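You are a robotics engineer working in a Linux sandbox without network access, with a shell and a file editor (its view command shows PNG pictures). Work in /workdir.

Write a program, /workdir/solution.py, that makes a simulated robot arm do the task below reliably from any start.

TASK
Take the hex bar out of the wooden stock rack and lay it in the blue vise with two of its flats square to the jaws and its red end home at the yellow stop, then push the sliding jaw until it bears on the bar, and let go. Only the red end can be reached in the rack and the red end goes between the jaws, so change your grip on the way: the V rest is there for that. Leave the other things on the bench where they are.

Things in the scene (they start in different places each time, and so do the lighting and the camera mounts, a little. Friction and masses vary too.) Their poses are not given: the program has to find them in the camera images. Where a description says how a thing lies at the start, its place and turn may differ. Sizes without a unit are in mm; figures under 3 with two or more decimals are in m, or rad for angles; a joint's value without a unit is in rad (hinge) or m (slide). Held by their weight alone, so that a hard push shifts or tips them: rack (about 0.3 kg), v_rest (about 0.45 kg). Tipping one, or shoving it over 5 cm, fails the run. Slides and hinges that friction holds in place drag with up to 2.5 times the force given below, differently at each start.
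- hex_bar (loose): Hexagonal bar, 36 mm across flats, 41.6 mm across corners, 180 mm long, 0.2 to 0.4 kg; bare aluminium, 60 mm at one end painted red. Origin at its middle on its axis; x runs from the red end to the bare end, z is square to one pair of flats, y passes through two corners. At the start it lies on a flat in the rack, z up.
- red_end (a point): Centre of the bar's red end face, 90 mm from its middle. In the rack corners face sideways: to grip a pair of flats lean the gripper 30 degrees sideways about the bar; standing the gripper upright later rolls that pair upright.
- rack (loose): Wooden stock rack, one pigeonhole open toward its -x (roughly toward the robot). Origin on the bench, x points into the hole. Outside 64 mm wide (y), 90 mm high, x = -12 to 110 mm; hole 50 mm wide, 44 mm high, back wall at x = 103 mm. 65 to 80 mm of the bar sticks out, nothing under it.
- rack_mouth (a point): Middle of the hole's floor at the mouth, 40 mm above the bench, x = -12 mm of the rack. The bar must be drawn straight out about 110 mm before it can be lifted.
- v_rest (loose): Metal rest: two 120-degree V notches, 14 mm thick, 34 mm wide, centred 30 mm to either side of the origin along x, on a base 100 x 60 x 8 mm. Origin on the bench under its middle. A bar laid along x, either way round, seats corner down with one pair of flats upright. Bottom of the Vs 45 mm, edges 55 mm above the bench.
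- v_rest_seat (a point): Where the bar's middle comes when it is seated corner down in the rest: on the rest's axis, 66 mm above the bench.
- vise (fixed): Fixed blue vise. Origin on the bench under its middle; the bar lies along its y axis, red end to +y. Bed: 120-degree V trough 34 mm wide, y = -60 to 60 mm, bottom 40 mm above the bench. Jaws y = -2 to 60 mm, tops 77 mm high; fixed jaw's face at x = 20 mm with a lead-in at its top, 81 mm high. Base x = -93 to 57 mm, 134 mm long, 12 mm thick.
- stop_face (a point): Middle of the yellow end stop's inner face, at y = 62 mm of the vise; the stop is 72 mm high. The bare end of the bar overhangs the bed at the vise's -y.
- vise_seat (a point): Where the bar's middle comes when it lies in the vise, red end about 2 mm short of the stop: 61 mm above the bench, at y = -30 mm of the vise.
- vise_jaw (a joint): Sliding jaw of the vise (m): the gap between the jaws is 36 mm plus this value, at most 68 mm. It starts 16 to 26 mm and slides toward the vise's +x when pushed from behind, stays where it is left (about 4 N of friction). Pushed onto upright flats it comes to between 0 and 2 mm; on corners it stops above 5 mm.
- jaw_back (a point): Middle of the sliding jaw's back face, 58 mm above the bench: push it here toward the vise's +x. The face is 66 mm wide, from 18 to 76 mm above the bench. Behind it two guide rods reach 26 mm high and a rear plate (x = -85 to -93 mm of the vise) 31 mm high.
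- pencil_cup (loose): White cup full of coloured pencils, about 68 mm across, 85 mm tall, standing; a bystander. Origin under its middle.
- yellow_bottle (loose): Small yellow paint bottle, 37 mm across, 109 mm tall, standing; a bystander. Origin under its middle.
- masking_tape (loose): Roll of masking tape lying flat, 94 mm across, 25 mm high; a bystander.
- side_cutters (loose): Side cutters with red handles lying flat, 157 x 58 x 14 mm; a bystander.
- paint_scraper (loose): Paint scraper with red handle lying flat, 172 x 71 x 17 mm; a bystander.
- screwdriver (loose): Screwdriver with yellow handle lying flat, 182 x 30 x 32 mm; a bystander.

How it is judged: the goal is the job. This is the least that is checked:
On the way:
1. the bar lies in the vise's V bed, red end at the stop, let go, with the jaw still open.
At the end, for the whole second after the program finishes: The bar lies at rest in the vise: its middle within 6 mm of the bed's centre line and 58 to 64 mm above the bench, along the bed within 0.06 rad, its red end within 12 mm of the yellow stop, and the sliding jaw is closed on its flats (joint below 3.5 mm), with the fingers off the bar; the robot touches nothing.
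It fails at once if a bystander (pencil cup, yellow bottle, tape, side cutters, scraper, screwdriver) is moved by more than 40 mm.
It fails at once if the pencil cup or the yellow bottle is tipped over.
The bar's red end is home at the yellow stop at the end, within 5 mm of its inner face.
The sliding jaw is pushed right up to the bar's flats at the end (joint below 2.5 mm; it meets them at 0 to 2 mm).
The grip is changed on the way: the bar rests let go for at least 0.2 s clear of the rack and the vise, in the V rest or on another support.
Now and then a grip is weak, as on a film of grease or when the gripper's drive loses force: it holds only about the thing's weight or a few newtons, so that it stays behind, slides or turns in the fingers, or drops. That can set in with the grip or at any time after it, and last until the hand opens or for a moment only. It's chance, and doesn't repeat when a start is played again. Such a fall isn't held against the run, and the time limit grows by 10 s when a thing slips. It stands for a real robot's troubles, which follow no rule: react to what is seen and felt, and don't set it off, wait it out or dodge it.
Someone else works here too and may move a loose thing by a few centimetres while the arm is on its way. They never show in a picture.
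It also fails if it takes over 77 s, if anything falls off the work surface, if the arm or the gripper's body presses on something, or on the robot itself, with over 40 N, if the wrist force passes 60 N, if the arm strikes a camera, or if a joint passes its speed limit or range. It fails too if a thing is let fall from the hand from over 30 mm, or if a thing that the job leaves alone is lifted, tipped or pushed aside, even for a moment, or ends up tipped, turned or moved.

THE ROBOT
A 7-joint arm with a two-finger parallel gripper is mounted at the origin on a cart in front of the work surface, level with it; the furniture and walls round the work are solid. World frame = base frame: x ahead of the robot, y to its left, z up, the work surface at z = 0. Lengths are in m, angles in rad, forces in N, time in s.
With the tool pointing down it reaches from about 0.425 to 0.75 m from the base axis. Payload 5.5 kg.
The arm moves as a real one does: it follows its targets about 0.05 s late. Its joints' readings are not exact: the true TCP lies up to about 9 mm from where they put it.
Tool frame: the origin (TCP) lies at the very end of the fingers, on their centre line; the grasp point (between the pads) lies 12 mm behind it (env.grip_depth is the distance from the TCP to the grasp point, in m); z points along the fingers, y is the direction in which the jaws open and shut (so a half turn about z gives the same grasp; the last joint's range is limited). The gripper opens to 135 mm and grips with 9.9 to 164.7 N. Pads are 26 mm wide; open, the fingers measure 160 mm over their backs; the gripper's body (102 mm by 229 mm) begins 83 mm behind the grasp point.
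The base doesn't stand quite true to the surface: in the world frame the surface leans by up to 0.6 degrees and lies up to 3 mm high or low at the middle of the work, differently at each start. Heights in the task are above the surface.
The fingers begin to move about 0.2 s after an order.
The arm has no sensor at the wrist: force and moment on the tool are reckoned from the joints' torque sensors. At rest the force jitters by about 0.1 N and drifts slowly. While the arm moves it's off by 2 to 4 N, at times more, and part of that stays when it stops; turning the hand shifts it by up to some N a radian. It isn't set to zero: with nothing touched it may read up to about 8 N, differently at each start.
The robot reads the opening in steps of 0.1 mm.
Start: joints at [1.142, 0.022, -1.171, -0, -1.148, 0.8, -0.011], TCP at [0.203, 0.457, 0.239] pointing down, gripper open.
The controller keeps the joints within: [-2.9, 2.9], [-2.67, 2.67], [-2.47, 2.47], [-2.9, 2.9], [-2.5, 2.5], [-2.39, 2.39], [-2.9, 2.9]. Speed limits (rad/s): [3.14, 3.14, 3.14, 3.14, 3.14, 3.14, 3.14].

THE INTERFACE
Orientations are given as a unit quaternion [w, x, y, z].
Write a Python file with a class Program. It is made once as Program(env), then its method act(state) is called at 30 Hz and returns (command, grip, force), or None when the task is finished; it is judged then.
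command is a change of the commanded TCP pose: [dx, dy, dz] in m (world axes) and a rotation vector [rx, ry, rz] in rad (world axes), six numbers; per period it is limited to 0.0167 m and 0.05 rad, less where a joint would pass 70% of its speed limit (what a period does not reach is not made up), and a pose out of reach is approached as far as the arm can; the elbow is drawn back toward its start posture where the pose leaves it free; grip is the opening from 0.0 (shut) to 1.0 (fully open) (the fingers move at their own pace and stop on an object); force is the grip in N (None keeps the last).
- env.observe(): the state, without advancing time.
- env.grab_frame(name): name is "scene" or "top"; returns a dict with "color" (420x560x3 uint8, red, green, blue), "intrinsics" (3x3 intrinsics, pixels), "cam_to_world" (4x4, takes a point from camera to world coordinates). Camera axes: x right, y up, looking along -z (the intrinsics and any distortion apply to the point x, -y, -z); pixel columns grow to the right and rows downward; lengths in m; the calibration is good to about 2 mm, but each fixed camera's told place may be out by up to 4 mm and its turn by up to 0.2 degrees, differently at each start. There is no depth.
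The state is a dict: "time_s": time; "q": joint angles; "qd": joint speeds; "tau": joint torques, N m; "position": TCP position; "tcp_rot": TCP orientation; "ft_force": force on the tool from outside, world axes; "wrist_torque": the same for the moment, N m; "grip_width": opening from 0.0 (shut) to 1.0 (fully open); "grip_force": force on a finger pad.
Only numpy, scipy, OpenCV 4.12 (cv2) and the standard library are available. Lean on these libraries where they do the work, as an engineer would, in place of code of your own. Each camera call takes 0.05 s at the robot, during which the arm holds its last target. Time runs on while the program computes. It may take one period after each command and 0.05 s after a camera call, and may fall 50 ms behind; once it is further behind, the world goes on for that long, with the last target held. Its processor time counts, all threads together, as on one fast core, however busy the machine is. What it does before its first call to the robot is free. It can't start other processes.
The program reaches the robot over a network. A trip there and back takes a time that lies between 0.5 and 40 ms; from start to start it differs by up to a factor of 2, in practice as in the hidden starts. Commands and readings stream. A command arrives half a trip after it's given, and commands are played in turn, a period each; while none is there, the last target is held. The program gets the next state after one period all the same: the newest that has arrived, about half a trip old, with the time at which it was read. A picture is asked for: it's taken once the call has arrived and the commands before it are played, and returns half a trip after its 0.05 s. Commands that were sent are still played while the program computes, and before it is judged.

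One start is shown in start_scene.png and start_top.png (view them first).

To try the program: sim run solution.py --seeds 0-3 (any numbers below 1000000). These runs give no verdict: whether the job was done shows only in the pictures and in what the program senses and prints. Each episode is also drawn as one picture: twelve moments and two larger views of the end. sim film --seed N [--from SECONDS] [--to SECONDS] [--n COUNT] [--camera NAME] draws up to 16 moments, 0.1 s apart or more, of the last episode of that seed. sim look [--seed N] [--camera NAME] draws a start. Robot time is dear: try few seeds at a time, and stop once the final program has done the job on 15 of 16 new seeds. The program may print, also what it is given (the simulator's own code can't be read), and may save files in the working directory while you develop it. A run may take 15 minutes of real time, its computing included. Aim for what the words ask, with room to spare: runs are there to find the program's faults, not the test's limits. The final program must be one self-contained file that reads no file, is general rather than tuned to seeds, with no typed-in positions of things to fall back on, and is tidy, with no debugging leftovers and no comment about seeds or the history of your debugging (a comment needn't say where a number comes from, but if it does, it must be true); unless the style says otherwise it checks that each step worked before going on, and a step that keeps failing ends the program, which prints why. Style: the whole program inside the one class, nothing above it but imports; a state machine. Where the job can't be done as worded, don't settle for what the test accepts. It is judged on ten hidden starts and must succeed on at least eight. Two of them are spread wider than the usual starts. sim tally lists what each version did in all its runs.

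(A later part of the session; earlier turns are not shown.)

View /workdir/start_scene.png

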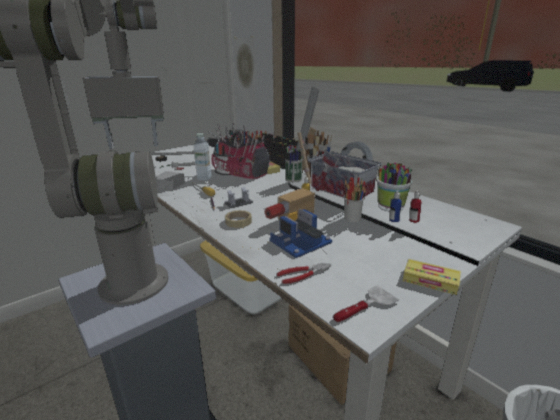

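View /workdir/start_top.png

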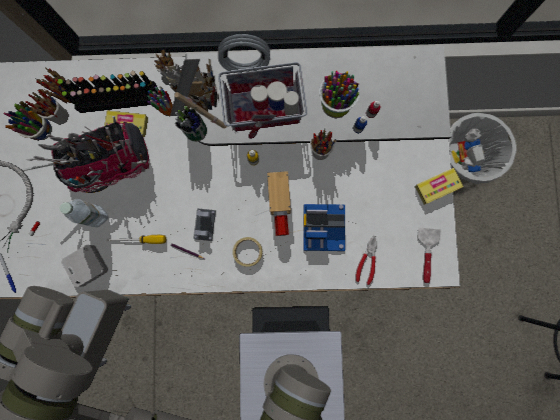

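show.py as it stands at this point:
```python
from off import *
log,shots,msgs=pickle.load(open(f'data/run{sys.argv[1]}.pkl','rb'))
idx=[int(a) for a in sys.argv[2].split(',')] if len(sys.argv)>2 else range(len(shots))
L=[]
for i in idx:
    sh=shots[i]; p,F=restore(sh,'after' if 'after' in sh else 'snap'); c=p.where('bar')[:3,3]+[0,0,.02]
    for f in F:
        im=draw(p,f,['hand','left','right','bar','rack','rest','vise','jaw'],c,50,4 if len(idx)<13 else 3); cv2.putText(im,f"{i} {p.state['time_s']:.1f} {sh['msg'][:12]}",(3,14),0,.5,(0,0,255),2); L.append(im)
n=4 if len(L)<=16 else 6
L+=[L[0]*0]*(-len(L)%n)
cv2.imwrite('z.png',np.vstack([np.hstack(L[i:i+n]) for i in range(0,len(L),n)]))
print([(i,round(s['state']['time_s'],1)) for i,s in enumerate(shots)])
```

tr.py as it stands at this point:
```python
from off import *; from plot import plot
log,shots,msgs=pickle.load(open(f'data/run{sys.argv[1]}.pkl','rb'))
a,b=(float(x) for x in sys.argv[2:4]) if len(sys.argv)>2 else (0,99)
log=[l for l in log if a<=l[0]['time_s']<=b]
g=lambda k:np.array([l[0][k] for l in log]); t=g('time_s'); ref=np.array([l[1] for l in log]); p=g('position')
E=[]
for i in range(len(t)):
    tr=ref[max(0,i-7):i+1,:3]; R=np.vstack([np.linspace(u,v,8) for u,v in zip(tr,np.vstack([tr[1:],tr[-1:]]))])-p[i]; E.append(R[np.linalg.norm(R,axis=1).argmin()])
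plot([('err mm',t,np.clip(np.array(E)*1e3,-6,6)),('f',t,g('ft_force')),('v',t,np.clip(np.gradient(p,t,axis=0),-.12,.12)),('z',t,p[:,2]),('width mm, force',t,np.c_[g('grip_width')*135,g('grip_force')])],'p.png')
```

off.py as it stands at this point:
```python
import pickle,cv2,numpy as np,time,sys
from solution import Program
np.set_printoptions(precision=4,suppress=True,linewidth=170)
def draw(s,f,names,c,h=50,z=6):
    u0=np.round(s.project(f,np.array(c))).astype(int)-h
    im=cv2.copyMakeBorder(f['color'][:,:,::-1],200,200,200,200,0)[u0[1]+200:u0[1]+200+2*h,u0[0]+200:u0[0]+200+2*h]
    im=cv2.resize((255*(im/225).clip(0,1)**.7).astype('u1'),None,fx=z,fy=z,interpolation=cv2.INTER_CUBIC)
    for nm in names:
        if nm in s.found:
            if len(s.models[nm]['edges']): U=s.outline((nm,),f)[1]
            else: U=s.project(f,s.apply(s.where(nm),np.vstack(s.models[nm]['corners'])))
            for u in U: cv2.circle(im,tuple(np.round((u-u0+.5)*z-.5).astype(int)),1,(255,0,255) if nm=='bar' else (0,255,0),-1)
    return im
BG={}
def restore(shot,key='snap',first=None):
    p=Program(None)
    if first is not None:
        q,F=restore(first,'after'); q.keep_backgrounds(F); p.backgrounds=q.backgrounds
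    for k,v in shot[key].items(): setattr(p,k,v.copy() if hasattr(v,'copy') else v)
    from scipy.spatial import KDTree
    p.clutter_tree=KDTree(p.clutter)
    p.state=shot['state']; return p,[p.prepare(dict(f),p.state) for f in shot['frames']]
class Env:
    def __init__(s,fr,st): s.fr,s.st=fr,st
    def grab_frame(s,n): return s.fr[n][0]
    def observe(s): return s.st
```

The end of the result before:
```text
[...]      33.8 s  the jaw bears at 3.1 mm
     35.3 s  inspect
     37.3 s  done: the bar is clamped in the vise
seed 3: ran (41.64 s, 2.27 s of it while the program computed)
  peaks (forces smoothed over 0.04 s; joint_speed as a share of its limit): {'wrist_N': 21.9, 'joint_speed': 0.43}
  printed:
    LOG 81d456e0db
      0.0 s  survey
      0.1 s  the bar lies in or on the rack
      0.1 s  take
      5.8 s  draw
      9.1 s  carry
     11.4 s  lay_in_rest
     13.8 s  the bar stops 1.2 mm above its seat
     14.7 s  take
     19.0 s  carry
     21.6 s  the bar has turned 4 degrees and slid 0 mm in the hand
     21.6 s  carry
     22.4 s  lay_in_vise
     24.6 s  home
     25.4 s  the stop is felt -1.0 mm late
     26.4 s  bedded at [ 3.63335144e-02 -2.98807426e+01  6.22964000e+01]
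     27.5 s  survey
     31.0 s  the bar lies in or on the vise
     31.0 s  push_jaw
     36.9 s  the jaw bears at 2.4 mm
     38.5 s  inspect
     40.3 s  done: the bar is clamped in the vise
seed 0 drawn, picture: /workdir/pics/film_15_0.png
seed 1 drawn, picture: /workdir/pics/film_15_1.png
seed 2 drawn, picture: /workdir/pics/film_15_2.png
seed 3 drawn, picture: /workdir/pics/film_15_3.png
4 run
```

```bash
cd /workdir; python3 show.py 0 8,9,10,11,12,13,14,15,16,17,18,19; python3 tr.py 0 14 52
```

View /workdir/z.png

View /workdir/p.png

View /workdir/pics/film_15_2.png

```text
[(0, 0.1), (1, 3.8), (2, 5.2), (3, 8.1), (4, 9.5), (5, 10.3), (6, 12.2), (7, 16.6), (8, 17.8), (9, 20.1), (10, 28.1), (11, 31.3), (12, 33.2), (13, 35.5), (14, 42.1), (15, 45.5), (16, 48.2), (17, 50.4), (18, 52.4), (19, 57.0), (20, 58.3), (21, 60.6), (22, 68.7), (23, 72.1), (24, 74.6), (25, 76.8), (26, 78.4), (27, 82.8), (28, 84.1), (29, 86.4)]
```

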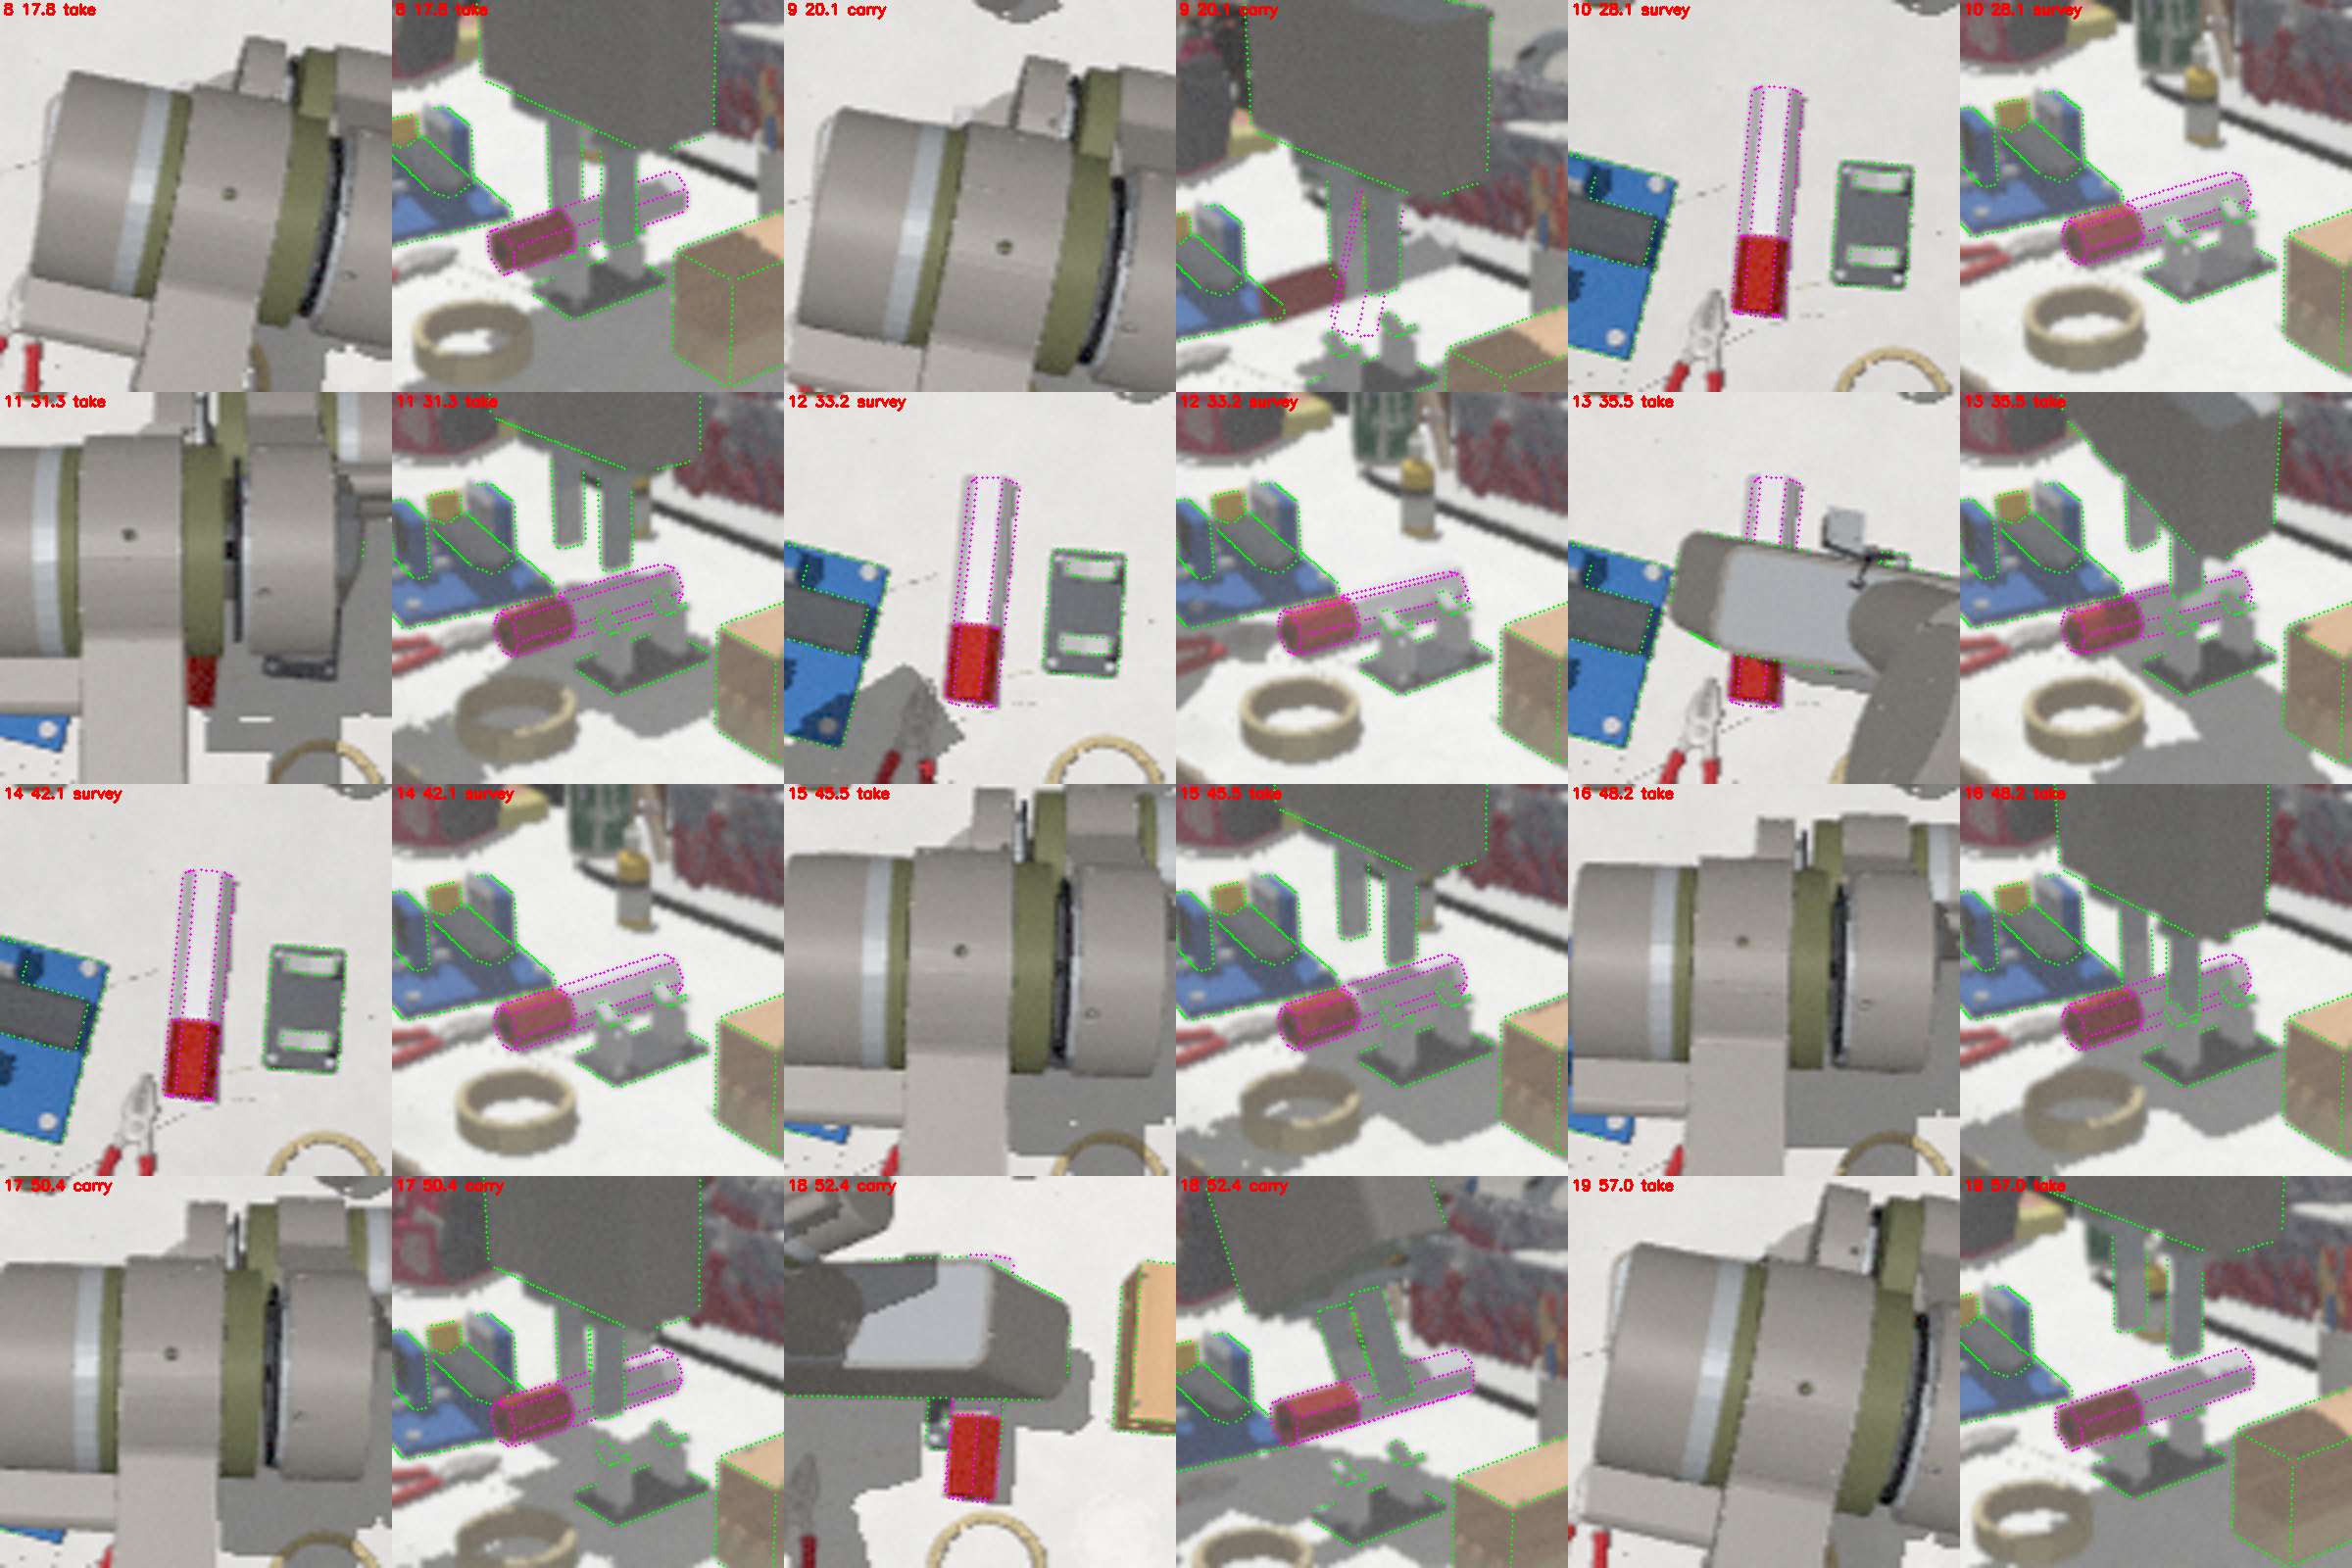

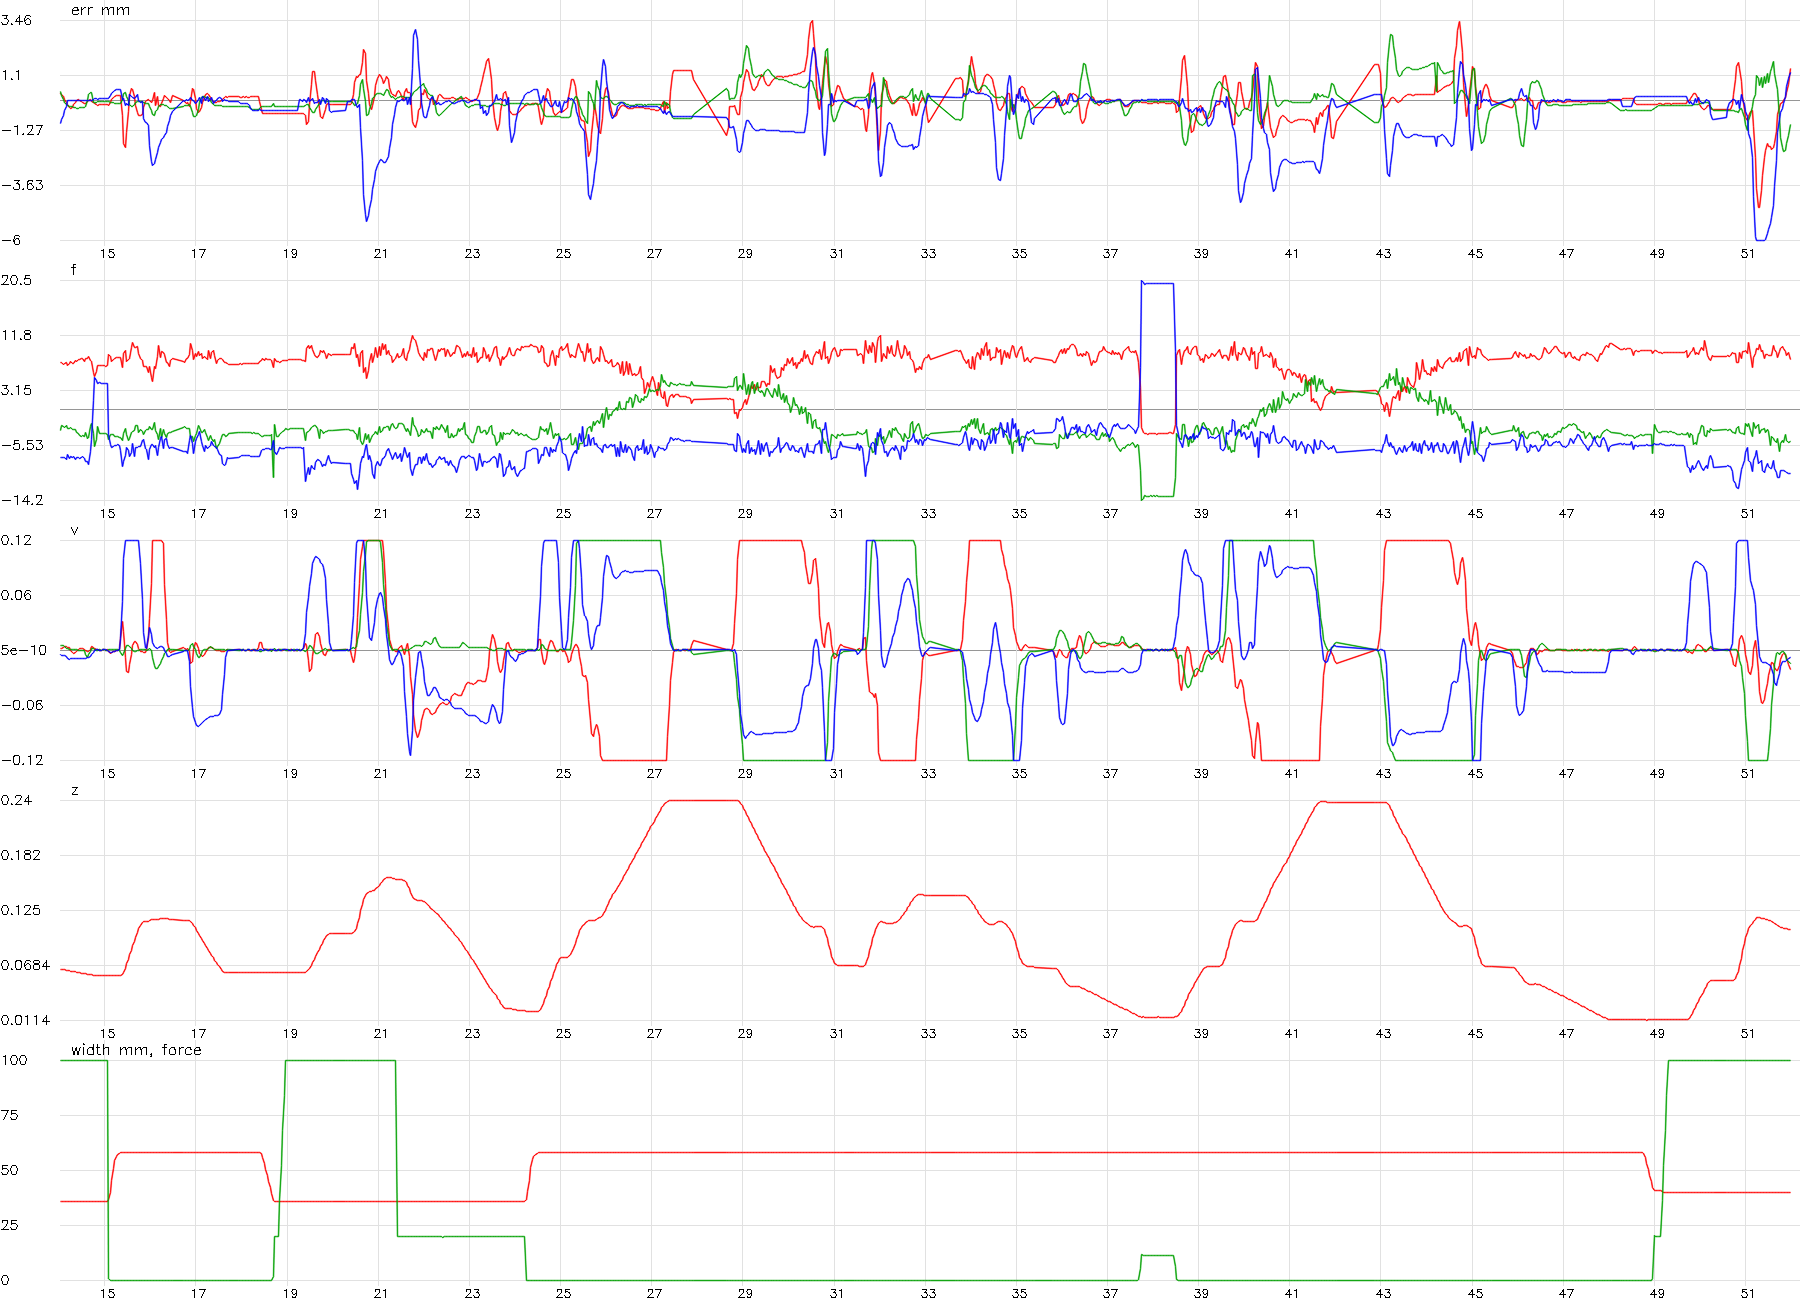

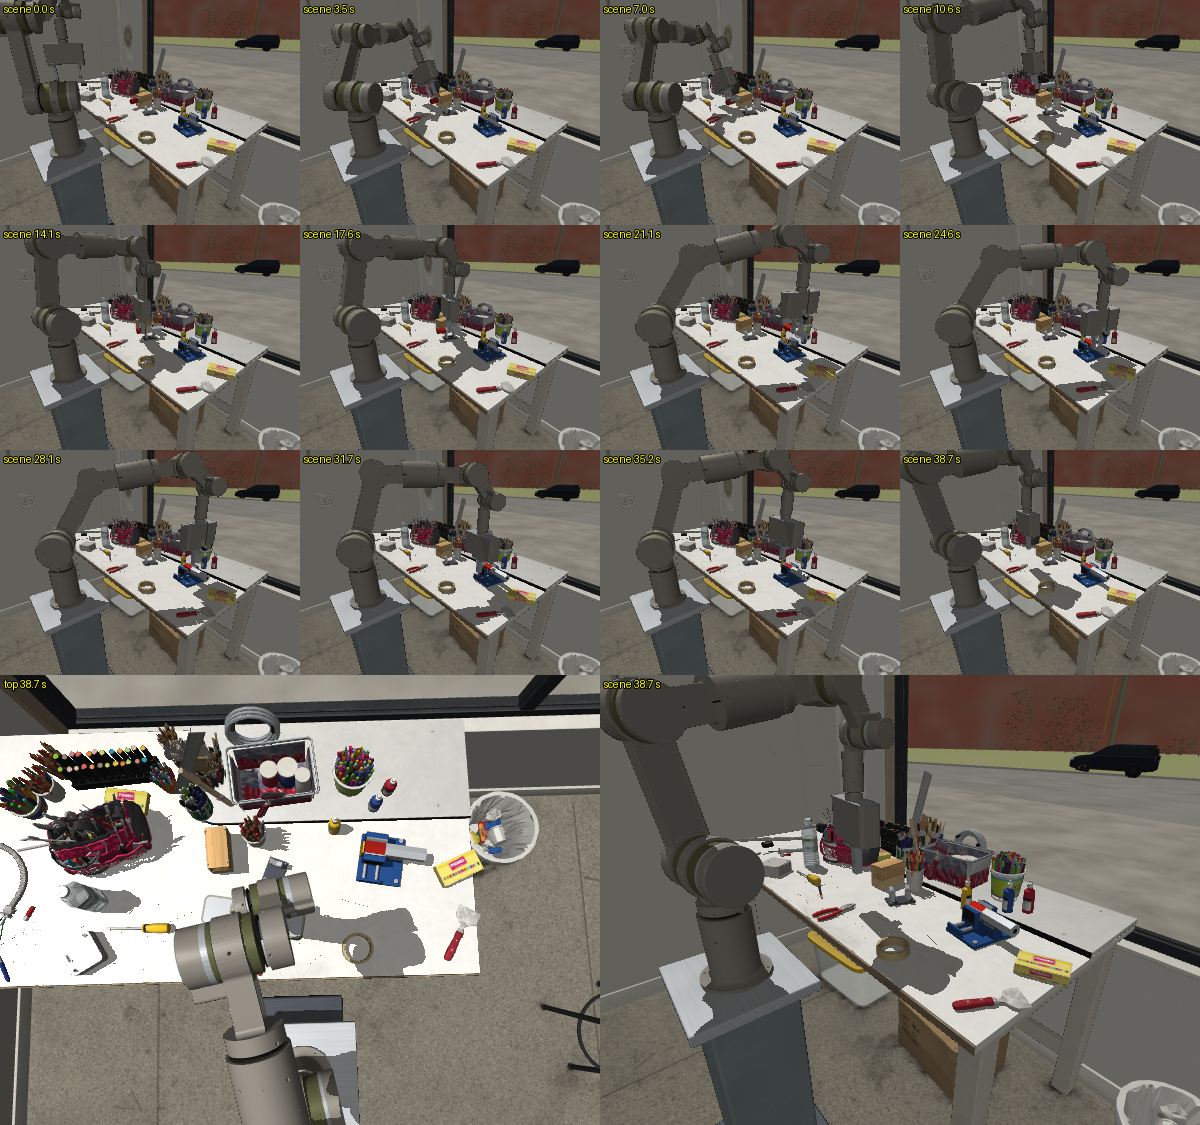

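```bash
cd /workdir; export OMP_NUM_THREADS=1; python3 - <<'E'
from off import *
for r in range(4):
  log,shots,msgs=pickle.load(open(f'data/run{r}.pkl','rb'))
  for i,sh in enumerate(shots[:14]):
    p,F=restore(sh,'after'); f=F[1]; B=p.where('bar'); c=p.apply(B,np.array([[-.075,0,0],[-.045,0,0]])); v=p.camera(f)[:3,3]-c; c=c+.035*v/np.linalg.norm(v,axis=1)[:,None]
    ok=~p.hidden(f,c,p.found-{'bar'}); col=p.sample(f['smooth'],p.project(f,c)[None])[0][ok]
    print(r,i,col.round().astype(int).tolist(),end=' | ')
  print()
E
python3 tr.py 1 18 55; python3 show.py 1 9,10,11,12,13,14,15,16
```

View /workdir/z.png

View /workdir/p.png

```text
0 0 [[94, 53, 52], [99, 54, 52]] | 0 1 [[92, 49, 48], [78, 48, 47]] | 0 2 [[89, 48, 46], [79, 60, 59]] | 0 3 [[94, 49, 46], [81, 82, 84]] | 0 4 [[89, 45, 42], [79, 81, 83]] | 0 5 [[89, 46, 44], [82, 83, 85]] | 0 6 [[72, 41, 41]] | 0 7 [[75, 45, 44], [75, 44, 43]] | 0 8 [[75, 44, 43], [74, 43, 43]] | 0 9 [] | 0 10 [[98, 54, 53], [98, 52, 50]] | 0 11 [[77, 47, 45], [76, 44, 43]] | 0 12 [[98, 51, 51], [100, 52, 52]] | 0 13 [[96, 48, 46], [76, 43, 42]] | 
1 0 [[76, 19, 16], [102, 27, 23]] | 1 1 [[56, 11, 8], [68, 18, 16]] | 1 2 [[58, 13, 14], [61, 29, 27]] | 1 3 [[59, 12, 10]] | 1 4 [[58, 12, 10]] | 1 5 [[60, 17, 14]] | 1 6 [[52, 16, 15], [60, 12, 10]] | 1 7 [[52, 14, 12], [58, 12, 11]] | 1 8 [[53, 13, 10], [58, 15, 13]] | 1 9 [[46, 12, 10], [115, 27, 23]] | 1 10 [[49, 10, 10], [58, 11, 12]] | 1 11 [[50, 16, 13], [57, 11, 10]] | 1 12 [[53, 10, 10], [58, 16, 12]] | 1 13 [[55, 11, 12]] | 
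2 0 [[71, 17, 16], [75, 15, 13]] | 2 1 [[72, 15, 13], [75, 16, 13]] | 2 2 [[74, 20, 20], [75, 38, 37]] | 2 3 [[72, 17, 13], [76, 72, 74]] | 2 4 [[75, 19, 18], [73, 73, 74]] | 2 5 [[74, 19, 17], [73, 71, 73]] | 2 6 [[89, 23, 20], [77, 78, 81]] | 2 7 [[89, 21, 18], [90, 20, 18]] | 2 8 [[90, 22, 21], [91, 23, 20]] | 2 9 [[88, 20, 16], [88, 19, 17]] | 2 10 [[151, 38, 35], [131, 95, 97]] | 2 11 [[148, 35, 34], [163, 119, 120]] | 2 12 [[142, 80, 87], [155, 129, 133]] | 
3 0 [[94, 24, 22], [95, 23, 20]] | 3 1 [[94, 24, 20], [56, 12, 10]] | 3 2 [[86, 22, 19]] | 3 3 [[79, 19, 18], [59, 58, 60]] | 3 4 [[74, 17, 16], [58, 59, 60]] | 3 5 [[74, 21, 20], [59, 59, 60]] | 3 6 [[54, 11, 10], [58, 54, 54]] | 3 7 [[78, 19, 15], [95, 22, 20]] | 3 8 [[81, 20, 19], [64, 16, 13]] | 3 9 [[73, 18, 18], [69, 19, 15]] | 3 10 [[98, 23, 21]] | 3 11 [[94, 21, 19]] | 3 12 [[99, 26, 23]] | 3 13 [[99, 25, 23], [67, 60, 61]] | 
Traceback (most recent call last):
  File "/workdir/show.py", line 6, in <module>
    sh=shots[i]; p,F=restore(sh,'after' if 'after' in sh else 'snap'); c=p.where('bar')[:3,3]+[0,0,.02]
       ~~~~~^^^
IndexError: list index out of range
```

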